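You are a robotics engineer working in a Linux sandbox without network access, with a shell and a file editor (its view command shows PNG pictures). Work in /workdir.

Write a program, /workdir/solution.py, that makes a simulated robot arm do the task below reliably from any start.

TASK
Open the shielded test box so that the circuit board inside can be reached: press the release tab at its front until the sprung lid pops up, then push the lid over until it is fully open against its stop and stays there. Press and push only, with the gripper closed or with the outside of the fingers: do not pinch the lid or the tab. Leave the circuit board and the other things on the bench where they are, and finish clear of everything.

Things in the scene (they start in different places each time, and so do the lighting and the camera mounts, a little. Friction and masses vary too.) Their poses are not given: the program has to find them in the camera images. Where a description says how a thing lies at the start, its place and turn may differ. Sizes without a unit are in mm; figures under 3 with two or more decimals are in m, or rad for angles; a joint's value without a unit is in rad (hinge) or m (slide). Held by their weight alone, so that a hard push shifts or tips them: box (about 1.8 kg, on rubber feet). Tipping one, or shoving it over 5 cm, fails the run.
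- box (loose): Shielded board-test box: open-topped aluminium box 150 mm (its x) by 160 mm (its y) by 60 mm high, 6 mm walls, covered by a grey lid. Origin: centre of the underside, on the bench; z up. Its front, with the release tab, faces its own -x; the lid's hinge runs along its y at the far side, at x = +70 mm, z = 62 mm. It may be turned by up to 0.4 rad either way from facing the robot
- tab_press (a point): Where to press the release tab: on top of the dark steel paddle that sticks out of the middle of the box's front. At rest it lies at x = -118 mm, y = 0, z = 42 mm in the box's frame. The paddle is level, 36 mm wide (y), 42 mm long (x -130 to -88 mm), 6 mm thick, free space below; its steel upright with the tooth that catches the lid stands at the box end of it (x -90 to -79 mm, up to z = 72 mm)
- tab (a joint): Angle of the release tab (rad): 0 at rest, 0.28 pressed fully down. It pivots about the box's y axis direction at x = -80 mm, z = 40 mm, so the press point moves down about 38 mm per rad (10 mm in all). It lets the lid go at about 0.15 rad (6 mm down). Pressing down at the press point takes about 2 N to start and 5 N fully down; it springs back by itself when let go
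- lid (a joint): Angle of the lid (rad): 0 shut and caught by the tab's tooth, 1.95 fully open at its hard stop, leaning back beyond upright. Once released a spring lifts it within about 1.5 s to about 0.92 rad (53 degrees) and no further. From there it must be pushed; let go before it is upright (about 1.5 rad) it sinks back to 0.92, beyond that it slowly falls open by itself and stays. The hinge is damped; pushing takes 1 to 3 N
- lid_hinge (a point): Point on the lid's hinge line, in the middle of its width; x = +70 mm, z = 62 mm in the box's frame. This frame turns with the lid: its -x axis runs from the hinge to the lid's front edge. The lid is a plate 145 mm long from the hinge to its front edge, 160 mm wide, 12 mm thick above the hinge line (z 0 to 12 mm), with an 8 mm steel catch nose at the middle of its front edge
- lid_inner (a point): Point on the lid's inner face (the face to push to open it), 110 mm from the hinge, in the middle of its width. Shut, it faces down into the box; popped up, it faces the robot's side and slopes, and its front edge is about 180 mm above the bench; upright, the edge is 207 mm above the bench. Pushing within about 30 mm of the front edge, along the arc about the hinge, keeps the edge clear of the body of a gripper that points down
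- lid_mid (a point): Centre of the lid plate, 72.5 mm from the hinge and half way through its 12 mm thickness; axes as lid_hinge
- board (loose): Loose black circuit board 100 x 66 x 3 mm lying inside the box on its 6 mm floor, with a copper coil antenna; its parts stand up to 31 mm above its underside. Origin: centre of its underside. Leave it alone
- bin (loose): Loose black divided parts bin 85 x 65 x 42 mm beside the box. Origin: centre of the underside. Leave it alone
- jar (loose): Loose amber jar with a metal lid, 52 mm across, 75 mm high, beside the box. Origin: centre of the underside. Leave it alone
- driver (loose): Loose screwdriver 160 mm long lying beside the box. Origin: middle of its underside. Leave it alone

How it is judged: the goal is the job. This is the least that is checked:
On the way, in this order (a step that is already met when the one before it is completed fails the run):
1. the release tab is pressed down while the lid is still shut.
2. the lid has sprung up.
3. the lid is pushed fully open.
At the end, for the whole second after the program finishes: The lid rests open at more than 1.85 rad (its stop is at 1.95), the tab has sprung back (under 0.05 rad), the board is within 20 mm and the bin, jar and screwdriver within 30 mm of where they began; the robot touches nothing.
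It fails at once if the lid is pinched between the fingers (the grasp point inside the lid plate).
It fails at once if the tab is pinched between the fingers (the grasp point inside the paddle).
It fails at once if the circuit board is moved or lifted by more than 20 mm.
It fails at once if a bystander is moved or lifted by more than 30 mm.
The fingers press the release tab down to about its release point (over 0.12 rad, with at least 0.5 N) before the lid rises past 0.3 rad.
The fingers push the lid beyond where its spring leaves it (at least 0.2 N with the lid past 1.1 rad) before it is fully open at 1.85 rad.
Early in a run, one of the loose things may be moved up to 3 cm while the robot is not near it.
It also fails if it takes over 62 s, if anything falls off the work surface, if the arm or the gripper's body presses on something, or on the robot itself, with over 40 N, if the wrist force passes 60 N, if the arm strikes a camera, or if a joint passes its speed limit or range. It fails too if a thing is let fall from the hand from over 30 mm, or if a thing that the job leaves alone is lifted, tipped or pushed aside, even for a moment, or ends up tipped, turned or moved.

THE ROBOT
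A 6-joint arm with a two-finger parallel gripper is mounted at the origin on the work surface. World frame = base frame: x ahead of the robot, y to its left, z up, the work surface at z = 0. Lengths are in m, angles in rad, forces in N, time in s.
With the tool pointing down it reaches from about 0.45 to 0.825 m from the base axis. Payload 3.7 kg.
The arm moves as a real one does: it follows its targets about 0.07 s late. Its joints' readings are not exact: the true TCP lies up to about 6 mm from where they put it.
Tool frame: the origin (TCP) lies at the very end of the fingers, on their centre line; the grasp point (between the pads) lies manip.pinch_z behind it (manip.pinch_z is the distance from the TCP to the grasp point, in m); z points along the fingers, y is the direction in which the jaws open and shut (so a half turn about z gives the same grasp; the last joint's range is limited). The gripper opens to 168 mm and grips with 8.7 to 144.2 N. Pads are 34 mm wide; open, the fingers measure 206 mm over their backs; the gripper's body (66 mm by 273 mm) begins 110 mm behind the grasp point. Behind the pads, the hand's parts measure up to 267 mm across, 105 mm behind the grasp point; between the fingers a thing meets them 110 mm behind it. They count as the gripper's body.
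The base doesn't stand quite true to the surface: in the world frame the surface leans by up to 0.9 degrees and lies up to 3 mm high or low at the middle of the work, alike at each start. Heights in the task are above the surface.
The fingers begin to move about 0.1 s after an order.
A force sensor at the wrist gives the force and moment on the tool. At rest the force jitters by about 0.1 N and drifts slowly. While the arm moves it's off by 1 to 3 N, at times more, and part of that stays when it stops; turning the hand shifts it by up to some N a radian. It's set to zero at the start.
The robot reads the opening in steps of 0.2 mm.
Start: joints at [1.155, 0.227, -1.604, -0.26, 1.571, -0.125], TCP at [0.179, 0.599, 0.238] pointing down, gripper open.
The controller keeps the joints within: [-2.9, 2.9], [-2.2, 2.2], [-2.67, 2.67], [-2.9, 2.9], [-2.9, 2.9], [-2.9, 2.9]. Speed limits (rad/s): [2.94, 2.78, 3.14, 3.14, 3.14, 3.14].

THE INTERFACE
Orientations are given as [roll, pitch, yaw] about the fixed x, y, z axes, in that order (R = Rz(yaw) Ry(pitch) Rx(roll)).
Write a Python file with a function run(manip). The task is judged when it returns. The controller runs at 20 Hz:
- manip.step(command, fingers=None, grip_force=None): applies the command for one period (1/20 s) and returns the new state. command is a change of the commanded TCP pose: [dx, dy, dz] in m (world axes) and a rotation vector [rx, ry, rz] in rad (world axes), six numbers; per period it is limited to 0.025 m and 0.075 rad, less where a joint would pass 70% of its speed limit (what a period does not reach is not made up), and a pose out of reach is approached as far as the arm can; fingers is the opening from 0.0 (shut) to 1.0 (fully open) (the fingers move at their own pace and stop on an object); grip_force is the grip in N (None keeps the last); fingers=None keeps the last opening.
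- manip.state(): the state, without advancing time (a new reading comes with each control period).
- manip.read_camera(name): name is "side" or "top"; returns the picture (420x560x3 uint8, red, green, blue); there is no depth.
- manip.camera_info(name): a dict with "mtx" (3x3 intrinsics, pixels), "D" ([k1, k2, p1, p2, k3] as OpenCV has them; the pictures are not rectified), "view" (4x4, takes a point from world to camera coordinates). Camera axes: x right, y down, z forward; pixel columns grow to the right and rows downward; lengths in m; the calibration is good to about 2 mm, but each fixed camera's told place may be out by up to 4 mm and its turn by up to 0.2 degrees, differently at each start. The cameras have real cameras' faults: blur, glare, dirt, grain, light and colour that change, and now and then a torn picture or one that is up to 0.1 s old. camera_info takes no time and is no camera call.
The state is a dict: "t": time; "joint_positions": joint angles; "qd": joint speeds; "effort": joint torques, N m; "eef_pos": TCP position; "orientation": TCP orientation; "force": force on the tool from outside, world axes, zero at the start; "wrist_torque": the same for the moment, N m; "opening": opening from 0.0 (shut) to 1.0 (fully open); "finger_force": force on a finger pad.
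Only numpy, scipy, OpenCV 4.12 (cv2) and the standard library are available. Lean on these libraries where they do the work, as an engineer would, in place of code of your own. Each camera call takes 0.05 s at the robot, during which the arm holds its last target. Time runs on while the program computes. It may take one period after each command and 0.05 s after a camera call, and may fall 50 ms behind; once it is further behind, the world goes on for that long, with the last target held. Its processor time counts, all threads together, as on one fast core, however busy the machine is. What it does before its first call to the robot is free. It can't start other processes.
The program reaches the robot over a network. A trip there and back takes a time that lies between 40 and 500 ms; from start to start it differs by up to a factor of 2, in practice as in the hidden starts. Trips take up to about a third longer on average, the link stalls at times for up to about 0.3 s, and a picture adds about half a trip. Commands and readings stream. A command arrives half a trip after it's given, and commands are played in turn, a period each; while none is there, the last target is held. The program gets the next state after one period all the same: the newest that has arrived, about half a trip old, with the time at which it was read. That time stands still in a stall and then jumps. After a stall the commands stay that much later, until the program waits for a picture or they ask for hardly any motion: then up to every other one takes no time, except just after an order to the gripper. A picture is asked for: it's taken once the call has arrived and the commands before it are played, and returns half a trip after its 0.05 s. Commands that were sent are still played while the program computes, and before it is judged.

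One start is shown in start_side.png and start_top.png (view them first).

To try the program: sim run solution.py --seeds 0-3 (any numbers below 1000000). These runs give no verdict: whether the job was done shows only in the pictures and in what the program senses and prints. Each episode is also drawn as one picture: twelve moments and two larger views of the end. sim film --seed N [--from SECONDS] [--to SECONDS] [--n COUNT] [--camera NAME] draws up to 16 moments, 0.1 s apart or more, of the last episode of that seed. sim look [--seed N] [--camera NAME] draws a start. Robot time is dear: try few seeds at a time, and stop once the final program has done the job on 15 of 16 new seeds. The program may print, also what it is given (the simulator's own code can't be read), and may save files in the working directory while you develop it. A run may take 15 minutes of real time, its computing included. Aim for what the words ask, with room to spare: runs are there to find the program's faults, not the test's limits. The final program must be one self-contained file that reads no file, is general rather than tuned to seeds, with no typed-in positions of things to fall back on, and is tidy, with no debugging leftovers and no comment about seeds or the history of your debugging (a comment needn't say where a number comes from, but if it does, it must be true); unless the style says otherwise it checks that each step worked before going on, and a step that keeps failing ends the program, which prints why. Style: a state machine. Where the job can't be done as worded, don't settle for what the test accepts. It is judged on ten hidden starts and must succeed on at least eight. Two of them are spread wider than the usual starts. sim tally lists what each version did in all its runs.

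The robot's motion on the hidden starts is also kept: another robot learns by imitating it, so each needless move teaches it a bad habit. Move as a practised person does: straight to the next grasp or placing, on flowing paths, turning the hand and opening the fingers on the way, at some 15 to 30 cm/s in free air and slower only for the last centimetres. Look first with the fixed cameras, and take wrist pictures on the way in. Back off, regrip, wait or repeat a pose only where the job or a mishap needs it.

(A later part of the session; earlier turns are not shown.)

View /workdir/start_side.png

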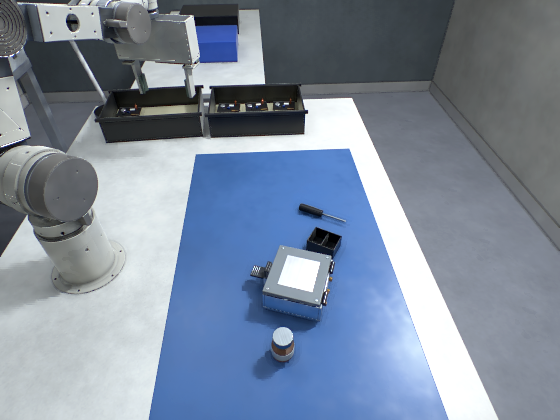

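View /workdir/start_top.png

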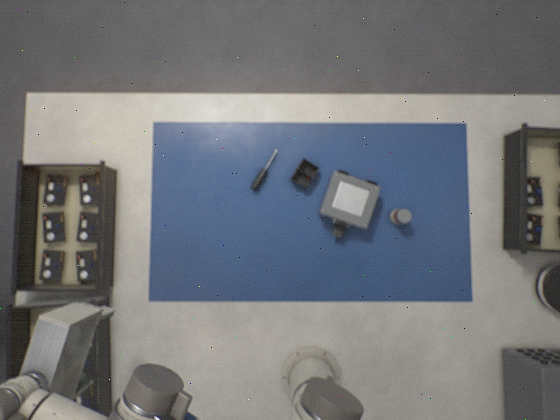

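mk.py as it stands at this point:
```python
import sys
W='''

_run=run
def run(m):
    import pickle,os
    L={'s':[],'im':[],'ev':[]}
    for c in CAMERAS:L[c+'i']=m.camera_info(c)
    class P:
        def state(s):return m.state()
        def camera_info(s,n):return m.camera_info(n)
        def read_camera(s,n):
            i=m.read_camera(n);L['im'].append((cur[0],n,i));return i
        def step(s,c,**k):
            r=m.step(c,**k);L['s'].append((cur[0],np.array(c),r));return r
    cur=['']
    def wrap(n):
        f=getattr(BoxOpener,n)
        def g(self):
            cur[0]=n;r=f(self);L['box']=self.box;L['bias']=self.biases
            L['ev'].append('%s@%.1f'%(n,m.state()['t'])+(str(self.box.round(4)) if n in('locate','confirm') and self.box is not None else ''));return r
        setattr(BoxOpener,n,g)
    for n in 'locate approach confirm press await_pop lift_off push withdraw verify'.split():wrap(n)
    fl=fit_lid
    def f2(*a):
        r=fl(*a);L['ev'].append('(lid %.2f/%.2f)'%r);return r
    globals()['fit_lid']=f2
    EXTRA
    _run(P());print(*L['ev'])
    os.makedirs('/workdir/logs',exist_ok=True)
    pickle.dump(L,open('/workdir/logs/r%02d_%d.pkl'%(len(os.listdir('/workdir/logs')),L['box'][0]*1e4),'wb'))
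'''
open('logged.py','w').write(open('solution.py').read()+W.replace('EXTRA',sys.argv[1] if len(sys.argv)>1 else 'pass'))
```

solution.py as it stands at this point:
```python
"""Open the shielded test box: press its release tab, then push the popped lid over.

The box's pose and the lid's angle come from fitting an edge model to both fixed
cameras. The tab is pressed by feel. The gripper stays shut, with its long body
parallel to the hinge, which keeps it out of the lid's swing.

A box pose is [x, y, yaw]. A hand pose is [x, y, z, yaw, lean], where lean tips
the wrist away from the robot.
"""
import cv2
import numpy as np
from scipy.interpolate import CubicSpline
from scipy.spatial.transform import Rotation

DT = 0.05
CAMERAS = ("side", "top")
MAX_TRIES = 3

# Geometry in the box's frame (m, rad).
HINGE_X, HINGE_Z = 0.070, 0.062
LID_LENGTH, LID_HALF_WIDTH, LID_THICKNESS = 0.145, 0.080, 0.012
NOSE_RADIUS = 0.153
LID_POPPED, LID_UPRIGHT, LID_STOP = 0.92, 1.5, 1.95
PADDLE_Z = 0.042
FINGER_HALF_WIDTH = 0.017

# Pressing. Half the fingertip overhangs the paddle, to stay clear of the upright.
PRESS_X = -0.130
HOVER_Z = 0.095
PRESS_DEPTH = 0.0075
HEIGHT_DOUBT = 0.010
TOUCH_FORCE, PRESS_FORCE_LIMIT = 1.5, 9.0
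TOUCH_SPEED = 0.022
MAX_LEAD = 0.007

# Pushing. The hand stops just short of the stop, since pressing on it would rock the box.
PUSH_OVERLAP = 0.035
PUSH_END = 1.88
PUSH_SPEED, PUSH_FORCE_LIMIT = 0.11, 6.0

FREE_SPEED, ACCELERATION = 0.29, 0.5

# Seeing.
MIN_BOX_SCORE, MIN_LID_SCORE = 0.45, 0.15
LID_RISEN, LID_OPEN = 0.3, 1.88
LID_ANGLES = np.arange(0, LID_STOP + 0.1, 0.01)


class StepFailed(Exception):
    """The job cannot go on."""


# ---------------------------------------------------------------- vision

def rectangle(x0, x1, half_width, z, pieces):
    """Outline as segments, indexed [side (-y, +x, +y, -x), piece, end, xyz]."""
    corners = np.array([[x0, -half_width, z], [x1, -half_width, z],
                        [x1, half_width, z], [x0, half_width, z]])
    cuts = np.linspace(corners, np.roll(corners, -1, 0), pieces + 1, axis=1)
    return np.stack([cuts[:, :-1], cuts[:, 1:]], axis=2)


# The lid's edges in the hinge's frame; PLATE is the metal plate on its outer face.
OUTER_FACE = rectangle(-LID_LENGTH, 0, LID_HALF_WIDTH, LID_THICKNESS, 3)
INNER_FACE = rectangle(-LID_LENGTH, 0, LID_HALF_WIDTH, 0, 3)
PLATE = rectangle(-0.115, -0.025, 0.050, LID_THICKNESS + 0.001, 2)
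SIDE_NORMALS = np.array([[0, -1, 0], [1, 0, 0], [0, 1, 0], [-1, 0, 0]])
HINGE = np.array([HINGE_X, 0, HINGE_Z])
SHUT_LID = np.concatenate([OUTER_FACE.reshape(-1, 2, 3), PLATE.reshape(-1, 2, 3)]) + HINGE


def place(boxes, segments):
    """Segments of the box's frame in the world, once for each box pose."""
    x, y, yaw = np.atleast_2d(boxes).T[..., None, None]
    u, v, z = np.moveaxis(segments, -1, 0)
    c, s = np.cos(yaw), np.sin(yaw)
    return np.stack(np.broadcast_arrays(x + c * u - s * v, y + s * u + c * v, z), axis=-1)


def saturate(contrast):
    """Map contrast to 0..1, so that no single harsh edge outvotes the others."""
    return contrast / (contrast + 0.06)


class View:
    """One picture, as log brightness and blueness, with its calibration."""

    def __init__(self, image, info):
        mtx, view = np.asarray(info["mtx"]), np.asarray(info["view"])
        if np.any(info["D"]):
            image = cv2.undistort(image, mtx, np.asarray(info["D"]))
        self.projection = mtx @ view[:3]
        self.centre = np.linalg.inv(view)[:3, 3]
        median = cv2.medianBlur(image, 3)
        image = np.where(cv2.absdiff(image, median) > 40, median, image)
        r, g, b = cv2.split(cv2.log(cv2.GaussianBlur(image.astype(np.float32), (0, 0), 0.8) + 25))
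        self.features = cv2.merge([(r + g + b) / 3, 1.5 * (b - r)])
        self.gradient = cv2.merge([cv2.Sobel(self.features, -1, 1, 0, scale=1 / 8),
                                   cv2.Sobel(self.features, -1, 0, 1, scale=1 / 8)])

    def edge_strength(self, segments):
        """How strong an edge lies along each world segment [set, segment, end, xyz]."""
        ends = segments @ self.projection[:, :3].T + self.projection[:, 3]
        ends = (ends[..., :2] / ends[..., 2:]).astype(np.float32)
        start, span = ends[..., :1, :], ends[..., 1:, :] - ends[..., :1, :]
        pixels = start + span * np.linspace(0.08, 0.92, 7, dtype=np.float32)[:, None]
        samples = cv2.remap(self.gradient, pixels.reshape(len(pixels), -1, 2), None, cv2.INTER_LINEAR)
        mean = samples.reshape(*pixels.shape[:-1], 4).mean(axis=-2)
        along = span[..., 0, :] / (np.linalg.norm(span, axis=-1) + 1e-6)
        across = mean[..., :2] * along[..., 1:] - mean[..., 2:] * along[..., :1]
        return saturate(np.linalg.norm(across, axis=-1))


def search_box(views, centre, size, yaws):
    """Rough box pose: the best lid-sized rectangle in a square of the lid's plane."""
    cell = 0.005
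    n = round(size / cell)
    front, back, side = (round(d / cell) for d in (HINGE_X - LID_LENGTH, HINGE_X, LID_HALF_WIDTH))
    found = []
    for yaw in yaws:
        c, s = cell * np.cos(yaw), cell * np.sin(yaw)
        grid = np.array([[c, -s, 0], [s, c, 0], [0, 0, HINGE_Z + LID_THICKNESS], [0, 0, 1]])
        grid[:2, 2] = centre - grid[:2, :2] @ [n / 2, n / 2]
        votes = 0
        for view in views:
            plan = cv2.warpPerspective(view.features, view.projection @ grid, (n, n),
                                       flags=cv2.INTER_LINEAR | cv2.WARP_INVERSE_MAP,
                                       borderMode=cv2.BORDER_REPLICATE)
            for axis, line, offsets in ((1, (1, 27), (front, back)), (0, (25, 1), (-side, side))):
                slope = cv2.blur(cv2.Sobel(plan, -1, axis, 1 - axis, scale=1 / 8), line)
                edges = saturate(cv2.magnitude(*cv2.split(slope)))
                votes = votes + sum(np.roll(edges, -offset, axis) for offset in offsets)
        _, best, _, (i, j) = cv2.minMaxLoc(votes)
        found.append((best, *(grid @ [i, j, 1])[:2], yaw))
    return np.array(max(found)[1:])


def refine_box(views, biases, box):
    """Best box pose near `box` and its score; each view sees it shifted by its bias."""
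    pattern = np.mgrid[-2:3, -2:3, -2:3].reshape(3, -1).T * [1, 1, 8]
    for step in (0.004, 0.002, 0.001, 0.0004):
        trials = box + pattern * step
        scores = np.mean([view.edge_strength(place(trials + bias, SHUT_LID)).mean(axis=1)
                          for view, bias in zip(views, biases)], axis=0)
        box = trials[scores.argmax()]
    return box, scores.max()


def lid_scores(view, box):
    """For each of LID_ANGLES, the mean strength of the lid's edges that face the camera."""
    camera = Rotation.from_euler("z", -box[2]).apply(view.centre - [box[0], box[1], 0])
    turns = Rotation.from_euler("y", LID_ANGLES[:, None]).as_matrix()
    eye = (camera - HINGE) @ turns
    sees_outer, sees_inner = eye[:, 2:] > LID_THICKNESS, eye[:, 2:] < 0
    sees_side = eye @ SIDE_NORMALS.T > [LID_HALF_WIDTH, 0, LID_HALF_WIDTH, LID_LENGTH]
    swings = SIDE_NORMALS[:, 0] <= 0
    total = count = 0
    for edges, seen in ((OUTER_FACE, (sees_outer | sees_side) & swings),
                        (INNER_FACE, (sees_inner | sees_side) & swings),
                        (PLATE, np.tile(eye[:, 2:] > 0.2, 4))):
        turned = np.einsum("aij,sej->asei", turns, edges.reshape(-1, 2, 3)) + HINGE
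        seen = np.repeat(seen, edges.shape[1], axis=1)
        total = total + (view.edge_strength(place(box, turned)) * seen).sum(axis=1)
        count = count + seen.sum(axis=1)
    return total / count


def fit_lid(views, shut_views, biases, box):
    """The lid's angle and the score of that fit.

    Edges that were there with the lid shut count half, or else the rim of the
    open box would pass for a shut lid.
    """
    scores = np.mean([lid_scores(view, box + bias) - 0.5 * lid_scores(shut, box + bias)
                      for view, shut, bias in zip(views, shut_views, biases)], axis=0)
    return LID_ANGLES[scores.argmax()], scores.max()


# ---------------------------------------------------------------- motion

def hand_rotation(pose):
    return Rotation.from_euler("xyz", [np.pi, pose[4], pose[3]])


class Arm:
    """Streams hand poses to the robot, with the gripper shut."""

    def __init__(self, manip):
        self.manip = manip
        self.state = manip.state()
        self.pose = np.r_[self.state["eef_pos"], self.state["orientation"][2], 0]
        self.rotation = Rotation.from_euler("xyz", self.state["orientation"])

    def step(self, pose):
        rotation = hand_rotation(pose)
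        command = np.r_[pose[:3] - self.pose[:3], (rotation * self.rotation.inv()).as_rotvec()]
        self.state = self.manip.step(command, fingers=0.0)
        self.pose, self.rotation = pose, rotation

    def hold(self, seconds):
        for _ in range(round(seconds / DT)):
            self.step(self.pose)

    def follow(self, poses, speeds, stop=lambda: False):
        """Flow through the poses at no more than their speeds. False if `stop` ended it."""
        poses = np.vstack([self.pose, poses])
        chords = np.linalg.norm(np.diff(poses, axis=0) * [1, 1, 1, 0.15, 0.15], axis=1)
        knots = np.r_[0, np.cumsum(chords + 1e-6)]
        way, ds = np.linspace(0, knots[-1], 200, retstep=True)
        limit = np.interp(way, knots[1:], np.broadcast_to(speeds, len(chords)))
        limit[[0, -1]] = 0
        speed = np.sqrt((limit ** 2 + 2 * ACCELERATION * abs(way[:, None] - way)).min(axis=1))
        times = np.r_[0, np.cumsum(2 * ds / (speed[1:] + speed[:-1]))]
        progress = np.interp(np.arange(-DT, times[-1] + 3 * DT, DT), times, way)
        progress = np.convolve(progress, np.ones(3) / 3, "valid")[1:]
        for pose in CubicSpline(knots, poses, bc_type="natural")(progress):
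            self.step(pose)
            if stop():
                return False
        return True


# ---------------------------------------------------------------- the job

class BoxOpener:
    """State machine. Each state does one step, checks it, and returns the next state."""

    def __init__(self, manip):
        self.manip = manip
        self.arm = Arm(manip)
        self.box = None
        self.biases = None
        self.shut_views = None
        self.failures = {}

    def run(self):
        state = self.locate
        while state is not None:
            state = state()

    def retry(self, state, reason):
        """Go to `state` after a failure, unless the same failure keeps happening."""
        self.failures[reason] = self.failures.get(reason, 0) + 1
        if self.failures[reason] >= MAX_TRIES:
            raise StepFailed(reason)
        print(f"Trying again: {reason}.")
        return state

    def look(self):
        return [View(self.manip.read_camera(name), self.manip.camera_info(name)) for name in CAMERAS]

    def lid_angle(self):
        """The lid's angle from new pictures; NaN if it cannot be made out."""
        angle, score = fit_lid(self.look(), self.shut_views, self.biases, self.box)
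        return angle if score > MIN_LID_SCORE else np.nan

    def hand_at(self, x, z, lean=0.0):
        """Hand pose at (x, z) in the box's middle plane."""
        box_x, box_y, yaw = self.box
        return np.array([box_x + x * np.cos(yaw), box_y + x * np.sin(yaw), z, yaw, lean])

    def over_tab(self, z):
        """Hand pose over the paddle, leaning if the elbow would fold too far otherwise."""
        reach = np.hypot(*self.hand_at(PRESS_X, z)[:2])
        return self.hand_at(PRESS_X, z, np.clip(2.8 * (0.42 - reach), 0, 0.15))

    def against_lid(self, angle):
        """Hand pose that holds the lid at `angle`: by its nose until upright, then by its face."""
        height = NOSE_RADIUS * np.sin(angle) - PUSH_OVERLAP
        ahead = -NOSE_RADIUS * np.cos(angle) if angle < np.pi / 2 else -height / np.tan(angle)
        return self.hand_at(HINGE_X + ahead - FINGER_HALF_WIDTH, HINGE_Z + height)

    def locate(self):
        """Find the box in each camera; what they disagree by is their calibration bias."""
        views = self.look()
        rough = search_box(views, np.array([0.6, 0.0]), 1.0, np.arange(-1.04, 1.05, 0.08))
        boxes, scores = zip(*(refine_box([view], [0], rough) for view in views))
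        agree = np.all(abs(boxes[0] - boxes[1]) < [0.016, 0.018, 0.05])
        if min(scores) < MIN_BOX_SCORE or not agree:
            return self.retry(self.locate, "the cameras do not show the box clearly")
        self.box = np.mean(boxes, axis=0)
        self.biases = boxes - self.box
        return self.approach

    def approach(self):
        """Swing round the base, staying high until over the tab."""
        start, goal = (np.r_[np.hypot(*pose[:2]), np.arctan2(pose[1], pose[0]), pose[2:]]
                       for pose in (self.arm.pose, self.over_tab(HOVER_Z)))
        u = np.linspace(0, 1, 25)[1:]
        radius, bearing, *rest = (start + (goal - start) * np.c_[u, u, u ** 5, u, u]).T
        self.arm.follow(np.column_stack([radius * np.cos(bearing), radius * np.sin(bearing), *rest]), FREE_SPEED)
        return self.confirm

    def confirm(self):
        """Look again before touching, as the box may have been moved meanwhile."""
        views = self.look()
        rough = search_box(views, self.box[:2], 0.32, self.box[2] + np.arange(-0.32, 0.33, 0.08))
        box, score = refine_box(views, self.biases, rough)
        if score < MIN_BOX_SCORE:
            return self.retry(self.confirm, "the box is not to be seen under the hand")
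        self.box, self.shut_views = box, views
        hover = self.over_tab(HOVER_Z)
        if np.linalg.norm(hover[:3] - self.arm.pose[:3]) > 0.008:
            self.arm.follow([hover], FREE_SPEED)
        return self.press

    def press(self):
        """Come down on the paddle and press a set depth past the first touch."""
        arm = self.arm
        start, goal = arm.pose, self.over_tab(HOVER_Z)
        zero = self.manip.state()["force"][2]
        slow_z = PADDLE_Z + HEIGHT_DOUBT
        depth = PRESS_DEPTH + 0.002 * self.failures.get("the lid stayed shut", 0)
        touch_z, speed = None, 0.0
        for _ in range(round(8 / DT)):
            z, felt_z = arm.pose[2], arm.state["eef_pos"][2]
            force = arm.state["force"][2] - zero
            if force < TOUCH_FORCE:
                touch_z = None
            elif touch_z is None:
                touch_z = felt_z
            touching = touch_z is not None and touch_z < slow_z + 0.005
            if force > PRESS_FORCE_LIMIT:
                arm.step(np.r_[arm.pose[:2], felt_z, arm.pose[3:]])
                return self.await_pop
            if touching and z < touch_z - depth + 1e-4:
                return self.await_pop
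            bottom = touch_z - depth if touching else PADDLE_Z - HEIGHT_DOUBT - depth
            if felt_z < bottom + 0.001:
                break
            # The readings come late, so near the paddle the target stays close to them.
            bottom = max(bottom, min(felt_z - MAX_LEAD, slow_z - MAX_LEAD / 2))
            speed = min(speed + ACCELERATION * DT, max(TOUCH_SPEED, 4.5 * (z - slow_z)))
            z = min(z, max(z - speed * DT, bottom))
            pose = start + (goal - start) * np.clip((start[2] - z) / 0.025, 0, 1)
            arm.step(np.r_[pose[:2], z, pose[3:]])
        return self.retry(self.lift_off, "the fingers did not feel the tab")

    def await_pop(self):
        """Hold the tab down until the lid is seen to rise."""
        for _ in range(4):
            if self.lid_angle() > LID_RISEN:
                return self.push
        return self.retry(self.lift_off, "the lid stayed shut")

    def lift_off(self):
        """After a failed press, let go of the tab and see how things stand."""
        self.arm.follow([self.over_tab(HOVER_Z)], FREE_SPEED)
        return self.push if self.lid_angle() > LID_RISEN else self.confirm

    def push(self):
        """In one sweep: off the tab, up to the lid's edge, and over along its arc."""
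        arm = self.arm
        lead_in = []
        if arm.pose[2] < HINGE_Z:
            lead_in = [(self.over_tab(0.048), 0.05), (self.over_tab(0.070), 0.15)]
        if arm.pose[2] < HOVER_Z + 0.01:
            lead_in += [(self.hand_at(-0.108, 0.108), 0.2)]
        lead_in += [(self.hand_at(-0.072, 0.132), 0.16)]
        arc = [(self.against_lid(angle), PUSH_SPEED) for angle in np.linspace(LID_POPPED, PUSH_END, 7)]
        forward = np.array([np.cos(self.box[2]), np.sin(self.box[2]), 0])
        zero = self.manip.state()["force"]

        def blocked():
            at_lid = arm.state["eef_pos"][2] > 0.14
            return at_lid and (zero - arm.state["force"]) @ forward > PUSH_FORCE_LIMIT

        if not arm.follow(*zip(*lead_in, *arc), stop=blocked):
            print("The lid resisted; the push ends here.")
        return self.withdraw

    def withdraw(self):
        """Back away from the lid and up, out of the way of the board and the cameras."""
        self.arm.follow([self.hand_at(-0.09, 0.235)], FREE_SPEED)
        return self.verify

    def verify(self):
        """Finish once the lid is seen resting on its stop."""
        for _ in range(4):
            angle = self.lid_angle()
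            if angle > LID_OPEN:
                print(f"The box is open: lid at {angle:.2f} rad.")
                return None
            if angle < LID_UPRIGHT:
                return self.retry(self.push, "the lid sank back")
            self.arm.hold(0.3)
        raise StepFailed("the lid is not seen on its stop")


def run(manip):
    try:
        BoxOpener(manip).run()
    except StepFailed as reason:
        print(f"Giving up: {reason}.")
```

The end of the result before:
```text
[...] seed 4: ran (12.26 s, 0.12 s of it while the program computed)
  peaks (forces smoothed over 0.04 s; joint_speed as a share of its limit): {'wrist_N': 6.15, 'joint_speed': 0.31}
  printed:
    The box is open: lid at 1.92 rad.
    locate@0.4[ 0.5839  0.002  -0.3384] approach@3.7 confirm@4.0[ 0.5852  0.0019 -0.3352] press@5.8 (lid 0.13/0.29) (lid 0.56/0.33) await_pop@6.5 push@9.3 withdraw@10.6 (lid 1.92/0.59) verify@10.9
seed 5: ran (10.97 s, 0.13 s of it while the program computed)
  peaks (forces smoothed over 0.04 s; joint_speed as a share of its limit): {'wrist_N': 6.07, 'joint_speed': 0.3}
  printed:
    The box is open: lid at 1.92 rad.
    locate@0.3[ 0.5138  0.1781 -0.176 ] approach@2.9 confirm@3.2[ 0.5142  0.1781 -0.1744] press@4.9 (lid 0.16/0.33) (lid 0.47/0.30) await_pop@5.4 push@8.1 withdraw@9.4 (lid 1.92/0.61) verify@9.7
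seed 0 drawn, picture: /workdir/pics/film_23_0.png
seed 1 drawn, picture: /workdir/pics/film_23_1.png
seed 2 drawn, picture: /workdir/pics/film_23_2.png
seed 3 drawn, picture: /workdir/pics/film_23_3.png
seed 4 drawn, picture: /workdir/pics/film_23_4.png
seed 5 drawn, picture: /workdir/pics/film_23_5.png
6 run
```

```bash
cd /workdir; cat > an2.py <<'E'
from solution import *
import pickle,glob,sys
np.set_printoptions(precision=2,suppress=True,linewidth=200)
fs=sorted(glob.glob('logs/*'))[int(sys.argv[1]):]
W,H=1700,230;rows=[];pics=[]
for f in fs:
    L=pickle.load(open(f,'rb'));b=L['box'];Rb=Rotation.from_euler('z',-b[2]).as_matrix()
    t=np.array([s['t'] for *_,s in L['s']]);p=np.array([Rb@(s['eef_pos']-[*b[:2],0]) for *_,s in L['s']]);F=np.array([Rb@s['force'] for *_,s in L['s']]);q=np.array([s['joint_positions'] for *_,s in L['s']])
    tag=np.array([x[0] for x in L['s']]);i=np.where(tag=='press')[0];F-=F[i[0]]
    k=i[(F[i,2]>1.5)];print(f,'touch z',p[k[:3],2]*1e3,'minz %.1f'%(p[:,2].min()*1e3),'Fz max %.1f'%F[:,2].max(),'push Fx %.1f'%F[(tag=='push')&(p[:,2]>.14),0].min(),'q3 %.2f'%q[:,2].min())
    im=np.full((H,W,3),255,np.uint8)
    for y in range(-8,12,2):cv2.line(im,(0,140-y*12),(W,140-y*12),(200,200,200) if y else (0,0,0))
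    for y,c in((F[:,0],(0,0,255)),(F[:,2],(255,0,0)),(p[:,2]*40,(0,150,0)),(p[:,0]*40,(150,0,150))):cv2.polylines(im,[np.c_[t*140,140-y*12].astype(np.int32)],False,c,1,cv2.LINE_AA)
    rows.append(im)
    ims=[(L['im'][j][0],[View(L['im'][j+k][2],L[c+'i']) for k,c in enumerate(CAMERAS)],j) for j in range(0,len(L['im']),2)]
    ref=[v for n,v,_ in ims if n=='confirm'][-1];o=[]
    for n,vs,j in ims[1:]:
        S=np.array([lid_scores(v,b+bi)-.5*lid_scores(r,b+bi) for v,r,bi in zip(vs,ref,L['bias'])]);m=S.mean(0);A=LID_ANGLES;k=m.argmax();o2=np.where(abs(A-A[k])>.25,m,0)
        print('   ',n,'%.2f/%.2f 2nd %.2f/%.2f'%(A[k],m[k],A[o2.argmax()],o2.max()),A[S.argmax(1)],S.max(1),'box score %.2f'%refine_box(vs,L['bias'],b)[1] if n=='confirm' else '')
    for n,vs,j in (ims[1],ims[-2],ims[-1]):
        for k,v in enumerate(vs):
            P=v.projection@[b[0]-.02,b[1],.11,1];u,w=(P[:2]/P[2]).astype(int);o.append(cv2.resize(L['im'][j+k][2][w-70:w+70,u-70:u+70,::-1],None,fx=2,fy=2,interpolation=cv2.INTER_CUBIC))
    pics.append(np.hstack(o))
cv2.imwrite('z.png',np.vstack(rows[:8]));cv2.imwrite('z2.png',np.vstack(pics[:8]))
E
python3 an2.py 0
```

View /workdir/z.png

View /workdir/z2.png

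```text
logs/r00_5912.pkl touch z [92.89 41.87 40.8 ] minz 34.4 Fz max 5.8 push Fx -3.2 q3 -2.40
    confirm 0.00/0.35 2nd 1.43/0.21 [0. 0.] [0.39 0.32] box score 0.70
    await_pop 0.20/0.33 2nd 0.46/0.18 [0.19 0.38] [0.48 0.33] 
    await_pop 0.43/0.43 2nd 0.68/0.29 [0.42 0.65] [0.61 0.42] 
    verify 1.95/0.67 2nd 1.69/0.33 [1.94 1.95] [0.66 0.67] 
logs/r01_5668.pkl touch z [94.22 91.01 41.07] minz 33.6 Fz max 5.8 push Fx -2.6 q3 -2.49
    confirm 0.00/0.30 2nd 0.87/0.20 [0. 0.] [0.27 0.33] box score 0.60
    await_pop 0.40/0.26 2nd 0.14/0.23 [0.17 0.4 ] [0.29 0.35] 
    verify 1.98/0.66 2nd 1.72/0.40 [1.97 1.91] [0.71 0.63] 
logs/r02_6220.pkl touch z [95.04 93.44 89.11] minz 34.2 Fz max 7.1 push Fx -4.3 q3 -2.31
    confirm 0.00/0.27 2nd 1.33/0.22 [0.   1.33] [0.35 0.27] box score 0.57
    await_pop 0.24/0.25 2nd 1.36/0.22 [0.06 0.39] [0.34 0.32] 
    await_pop 0.62/0.33 2nd 0.34/0.22 [0.57 0.73] [0.36 0.36] 
    verify 1.92/0.60 2nd 1.65/0.32 [1.93 1.99] [0.61 0.61] 
logs/r03_6069.pkl touch z [94.9  88.93 40.58] minz 33.1 Fz max 6.3 push Fx -2.9 q3 -2.36
    confirm 0.00/0.32 2nd 0.27/0.24 [0. 0.] [0.38 0.27] box score 0.66
    await_pop 0.21/0.36 2nd 0.47/0.22 [0.21 0.42] [0.46 0.3 ] 
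    await_pop 0.52/0.30 2nd 1.32/0.20 [0.53 0.72] [0.43 0.27] 
    verify 1.94/0.59 2nd 1.67/0.32 [1.94 1.91] [0.6  0.63] 
logs/r04_5141.pkl touch z [94.38 40.75 39.65] minz 33.2 Fz max 5.3 push Fx -2.3 q3 -2.52
    confirm 0.00/0.34 2nd 0.26/0.26 [0.   1.48] [0.37 0.32] box score 0.69
    await_pop 0.16/0.33 2nd 0.42/0.26 [0.15 0.36] [0.39 0.34] 
    await_pop 0.47/0.30 2nd 1.55/0.18 [0.47 0.53] [0.37 0.27] 
    verify 1.92/0.61 2nd 0.90/0.25 [1.94 1.91] [0.62 0.62] 
logs/r05_5852.pkl touch z [91.8  40.69 39.44] minz 33.2 Fz max 5.6 push Fx -2.6 q3 -2.43
    confirm 0.01/0.32 2nd 1.38/0.24 [0.01 0.05] [0.35 0.3 ] box score 0.66
    await_pop 0.13/0.29 2nd 0.39/0.26 [0.13 0.38] [0.42 0.28] 
    await_pop 0.56/0.33 2nd 0.30/0.24 [0.55 0.66] [0.47 0.29] 
    verify 1.92/0.59 2nd 0.93/0.31 [1.95 1.92] [0.58 0.61]
```

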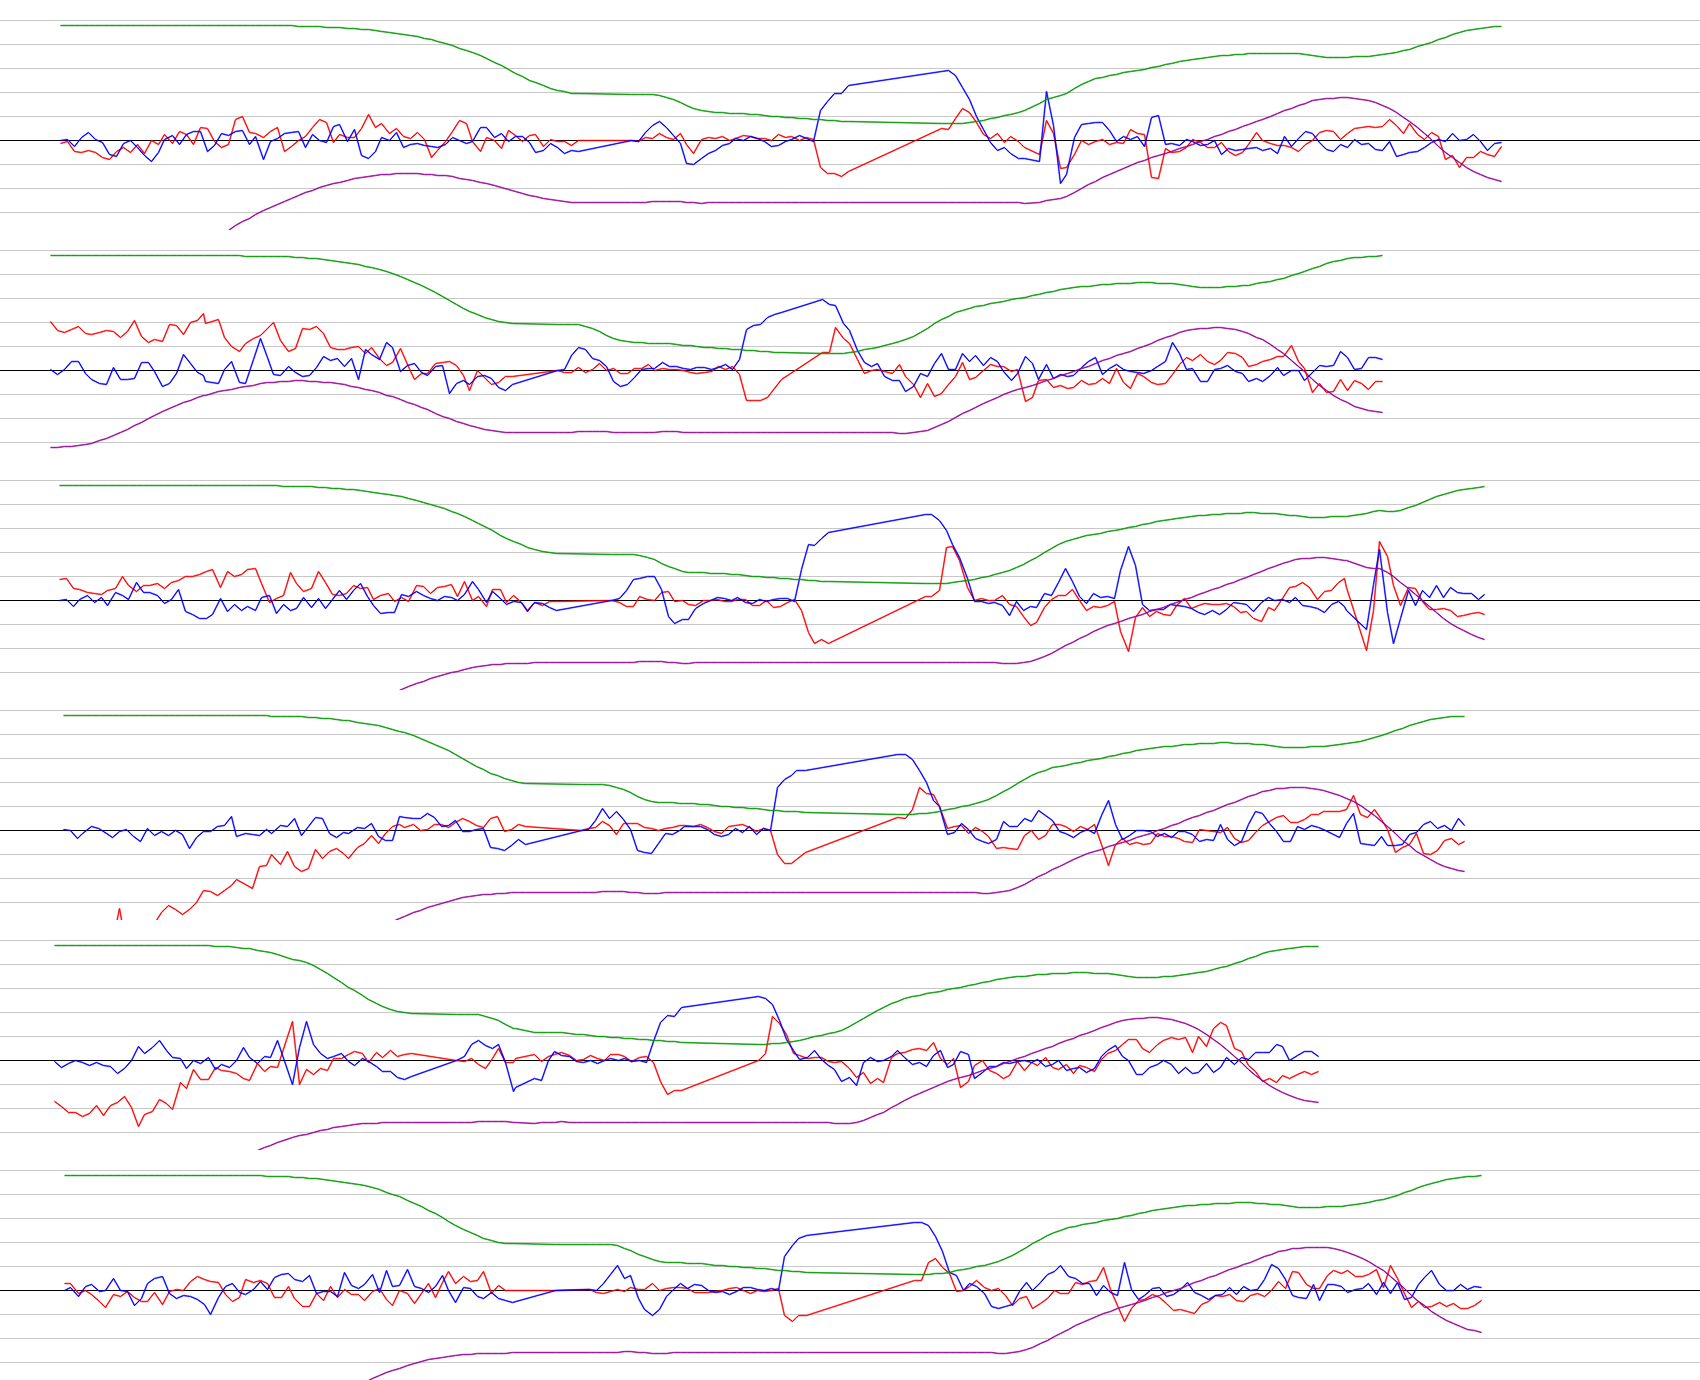

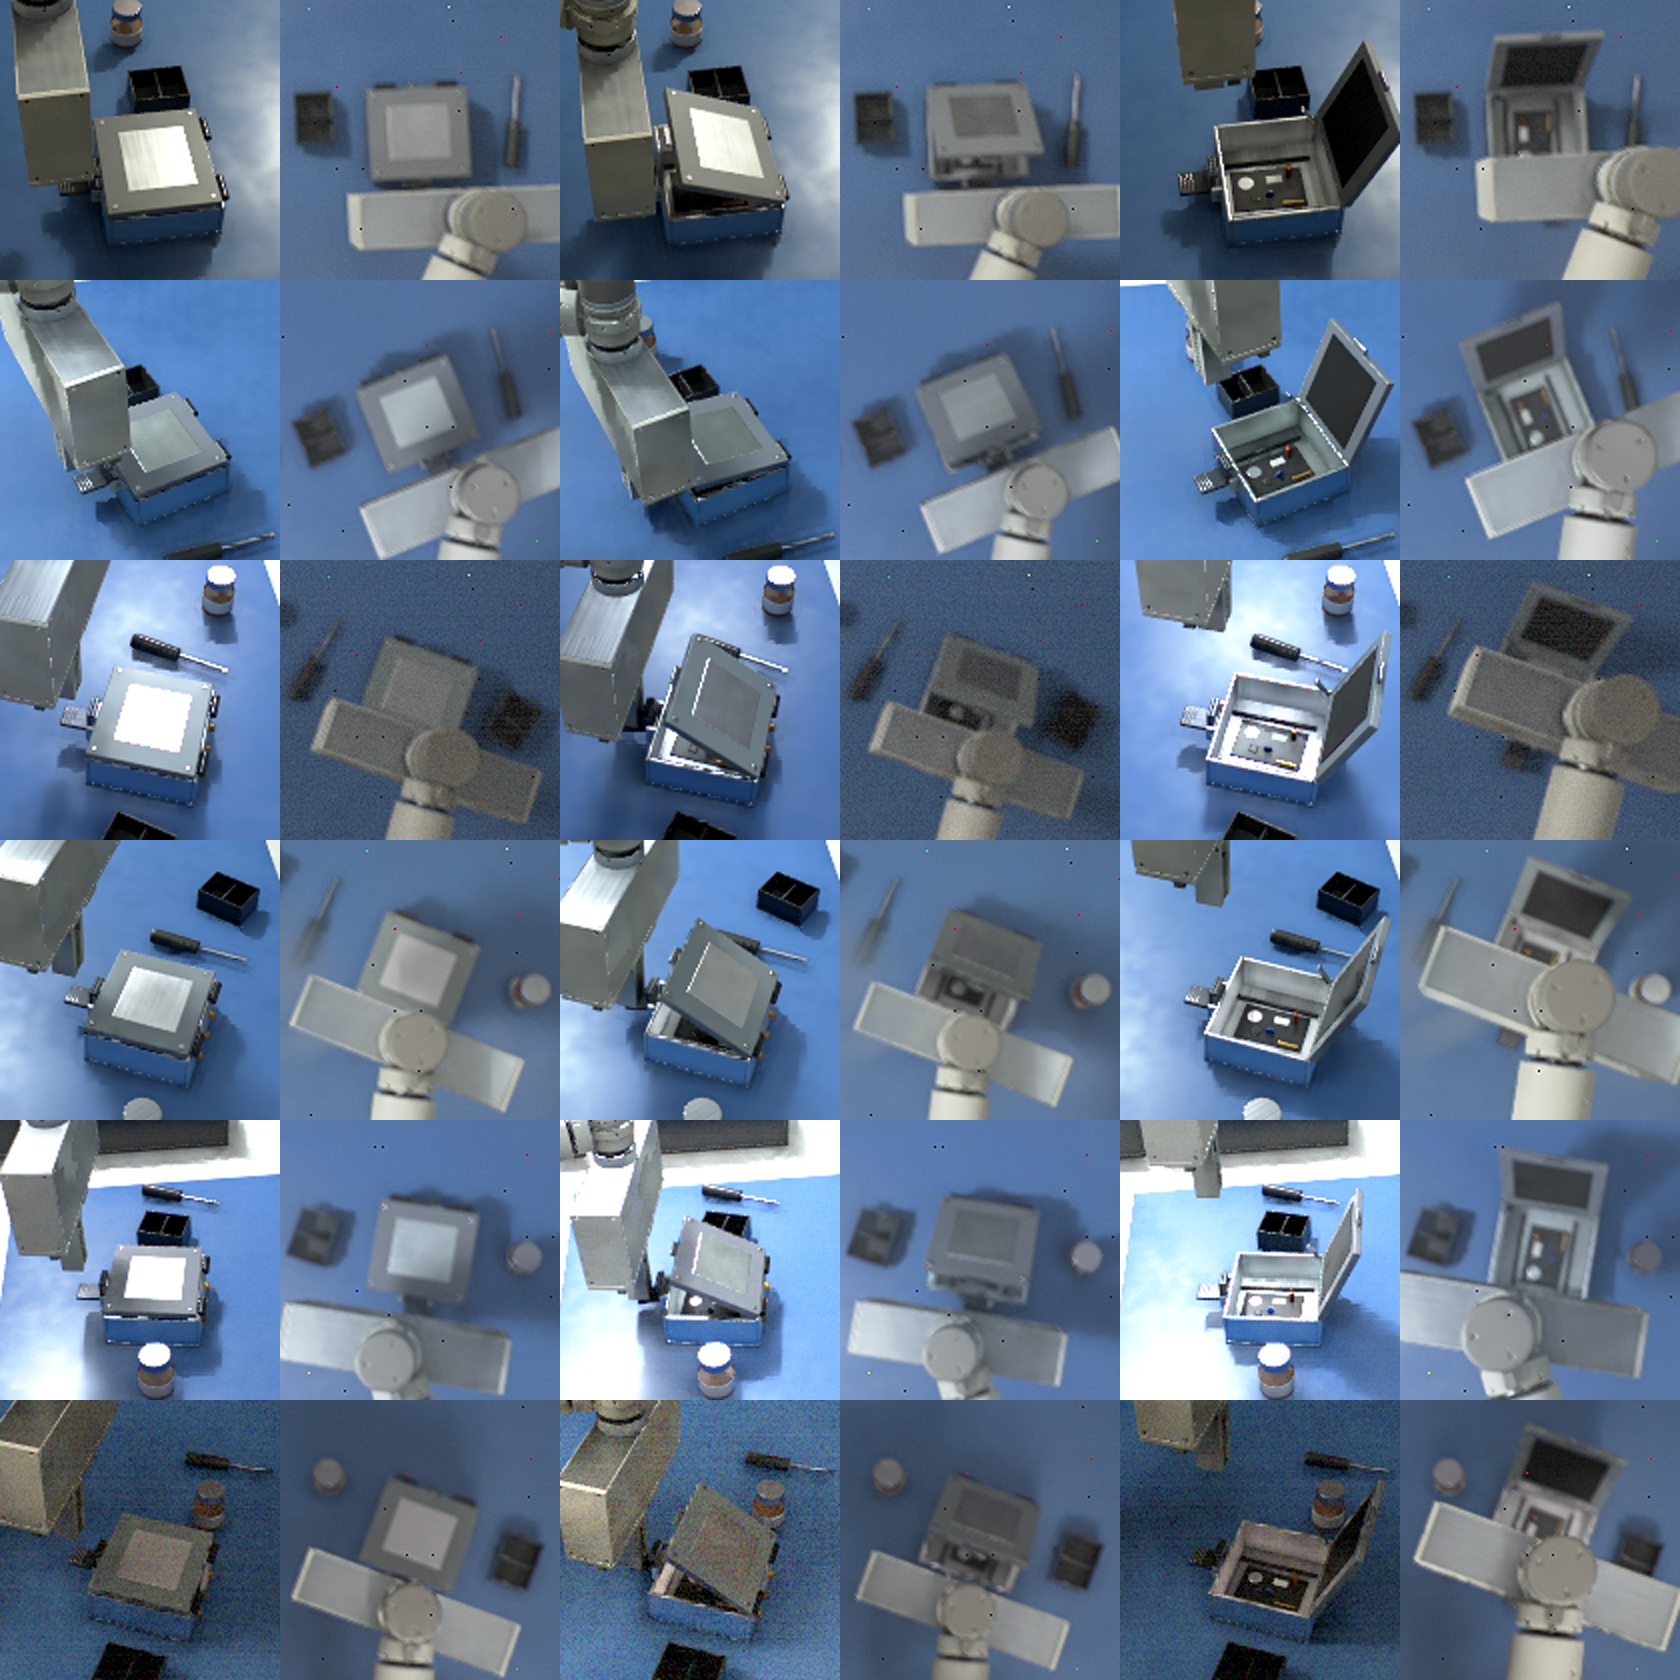

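```bash
cd /workdir; python3 - <<'E'
s=open('solution.py').read()
def rep(a,b):
    global s
    assert s.count(a)==1,a
    s=s.replace(a,b)
a=s.index('def fit_lid');b=s.index('# ---------------------------------------------------------------- motion')
s=s[:a]+'''def lid_evidence(views, shut_views, biases, box):
    """Support for each lid angle, indexed [view, angle].

    Edges that were there with the lid shut count half, or else the rim of the
    open box would pass for a shut lid.
    """
    return np.array([lid_scores(view, box + bias) - 0.5 * lid_scores(shut, box + bias)
                     for view, shut, bias in zip(views, shut_views, biases)])


def rise_margin(evidence):
    """How much better a risen lid fits than a shut one. It may move between the views."""
    risen = (LID_ANGLES > 0.12) & (LID_ANGLES < LID_POPPED + 0.1)
    return np.mean(evidence[:, risen].max(axis=1) - evidence[:, LID_ANGLES < 0.05].max(axis=1))


def resting_angle(evidence):
    """The angle of a lid that stands still; NaN if it cannot be made out."""
    scores = evidence.mean(axis=0)
    return LID_ANGLES[scores.argmax()] if scores.max() > MIN_LID_SCORE else np.nan


'''+s[b:]
rep('''MIN_BOX_SCORE, MIN_LID_SCORE = 0.45, 0.15
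LID_RISEN, LID_OPEN = 0.3, 1.88
''','''MIN_BOX_SCORE, MIN_LID_SCORE, MIN_RISE_MARGIN = 0.42, 0.2, 0.06
LID_OPEN = 1.87
''')
rep('''    def lid_angle(self):
        """The lid's angle from new pictures; NaN if it cannot be made out."""
        angle, score = fit_lid(self.look(), self.shut_views, self.biases, self.box)
        return angle if score > MIN_LID_SCORE else np.nan
''','''    def look_at_lid(self):
        return lid_evidence(self.look(), self.shut_views, self.biases, self.box)

    def lid_has_risen(self):
        return rise_margin(self.look_at_lid()) > MIN_RISE_MARGIN
''')
rep("if self.lid_angle() > LID_RISEN:","if self.lid_has_risen():")
rep("if self.lid_angle() > LID_RISEN else","if self.lid_has_risen() else")
rep("angle = self.lid_angle()","angle = resting_angle(self.look_at_lid())")
rep("if min(scores) < MIN_BOX_SCORE or","if np.mean(scores) < MIN_BOX_SCORE or")
rep("[0.016, 0.018, 0.05]","[0.018, 0.022, 0.06]")
rep("        box, score = refine_box(views, self.biases, rough)\n","        fits = [refine_box(views, self.biases, guess) for guess in (self.box, rough)]\n        box, score = max(fits, key=lambda fit: fit[1])\n")
rep("        self.shut_views = None\n","        self.shut_views = None\n        self.force_zero = None\n")
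rep('''        zero = self.manip.state()["force"][2]
''','''        self.force_zero = self.manip.state()["force"]
''')
rep('''force = arm.state["force"][2] - zero''','''force = arm.state["force"][2] - self.force_zero[2]''')
rep("PUSH_SPEED, PUSH_FORCE_LIMIT = 0.11, 6.0","MEET_SPEED, PUSH_SPEED, PUSH_FORCE_LIMIT = 0.07, 0.12, 5.0")
a=s.index("        arc = [(self");b=s.index("        if not arm.follow(*zip")
s=s[:a]+'''        arc = [(self.against_lid(angle), MEET_SPEED if angle < LID_POPPED + 0.1 else PUSH_SPEED)
               for angle in np.linspace(LID_POPPED - 0.04, PUSH_END, 9)]
        forward = np.array([np.cos(self.box[2]), np.sin(self.box[2]), 0])
        resistance = {}

        def blocked():
            """Whether the last three readings all show too much resistance."""
            resistance[arm.state["t"]] = (self.force_zero - arm.state["force"]) @ forward
            return min(list(resistance.values())[-3:]) > PUSH_FORCE_LIMIT

'''+s[b:]
rep("resistance = {}","resistance = {0.0: 0.0}")
open('solution.py','w').write(s)
m=open('mk.py').read()
a=m.index("    fl=fit_lid");b=m.index("    EXTRA")
m=m[:a]+'''    def spy(n):
        f=globals()[n]
        def g(*a):
            r=f(*a);L['ev'].append('(%s %.2f)'%(n[:4],r));return r
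        globals()[n]=g
    spy('rise_margin');spy('resting_angle')
'''+m[b:]
open('mk.py','w').write(m)
E
cat > t3.py <<'E'
from solution import *
import pickle,glob
for f in sorted(glob.glob('logs/*')):
    L=pickle.load(open(f,'rb'));b=L['box']
    ims=[(L['im'][j][0],[View(L['im'][j+k][2],L[c+'i']) for k,c in enumerate(CAMERAS)]) for j in range(0,len(L['im']),2)]
    ref=ims[1][1];print([(n,round(float(rise_margin(lid_evidence(v,ref,L['bias'],b))),2)) for n,v in ims[:-1]])
E
python3 t3.py
# recovery test: wrong first fix, too shallow a press, too short a push, full lean
python3 mk.py "
    globals().update(PRESS_DEPTH=.003,PUSH_END=1.25)
    lo,wd=BoxOpener.locate,BoxOpener.withdraw
    def lo2(s):
        r=lo(s);s.box=s.box+[-.022,.02,.1];return r
    def wd2(s):
        globals().update(PUSH_END=1.88);return wd(s)
    BoxOpener.locate,BoxOpener.withdraw=lo2,wd2"; sim run logged.py --seeds 8
python3 mk.py "BoxOpener.over_tab=lambda s,z:s.hand_at(PRESS_X,z,.15)"; sim run logged.py --seeds 15
```

```text
[('locate', -0.07), ('confirm', -0.06), ('await_pop', 0.25), ('await_pop', 0.38)]
[('locate', -0.1), ('confirm', -0.02), ('await_pop', 0.14)]
[('locate', -0.06), ('confirm', -0.03), ('await_pop', 0.09), ('await_pop', 0.25)]
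[('locate', -0.06), ('confirm', -0.05), ('await_pop', 0.2), ('await_pop', 0.21)]
[('locate', 0.0), ('confirm', -0.05), ('await_pop', 0.11), ('await_pop', 0.18)]
[('locate', -0.07), ('confirm', -0.06), ('await_pop', 0.11), ('await_pop', 0.22)]
seed 8: ran (18.71 s, 0.11 s of it while the program computed)
  peaks (forces smoothed over 0.04 s; joint_speed as a share of its limit): {'wrist_N': 7.52, 'joint_speed': 0.33}
  printed:
    Trying again: the lid stayed shut.
    Trying again: the lid sank back.
    The box is open: lid at 1.92 rad.
    locate@0.3[0.5417 0.15   0.2248] approach@3.1 confirm@4.0[0.542  0.1499 0.2208] press@5.5 (rise -0.04) (rise -0.04) (rise -0.04) (rise -0.04) await_pop@6.4 (rise -0.06) lift_off@7.4 confirm@7.6[0.5426 0.1503 0.2128] press@9.1 (rise -0.03) (rise 0.16) await_pop@9.6 push@11.8 withdraw@12.8 (rest 1.02) verify@13.2 push@15.9 withdraw@17.2 (rest 1.92) verify@17.4
seed 8 drawn, picture: /workdir/pics/film_24_8.png
1 run
seed 15: ran (11.42 s, 0.12 s of it while the program computed)
  peaks (forces smoothed over 0.04 s; joint_speed as a share of its limit): {'wrist_N': 6.83, 'joint_speed': 0.29}
  printed:
    The box is open: lid at 1.94 rad.
    locate@0.4[ 0.5399  0.1051 -0.3656] approach@3.2 confirm@3.5[ 0.5403  0.1051 -0.3656] press@5.1 (rise 0.12) await_pop@5.4 push@8.3 withdraw@9.6 (rest 1.94) verify@10.1
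seed 15 drawn, picture: /workdir/pics/film_25_15.png
1 run
```

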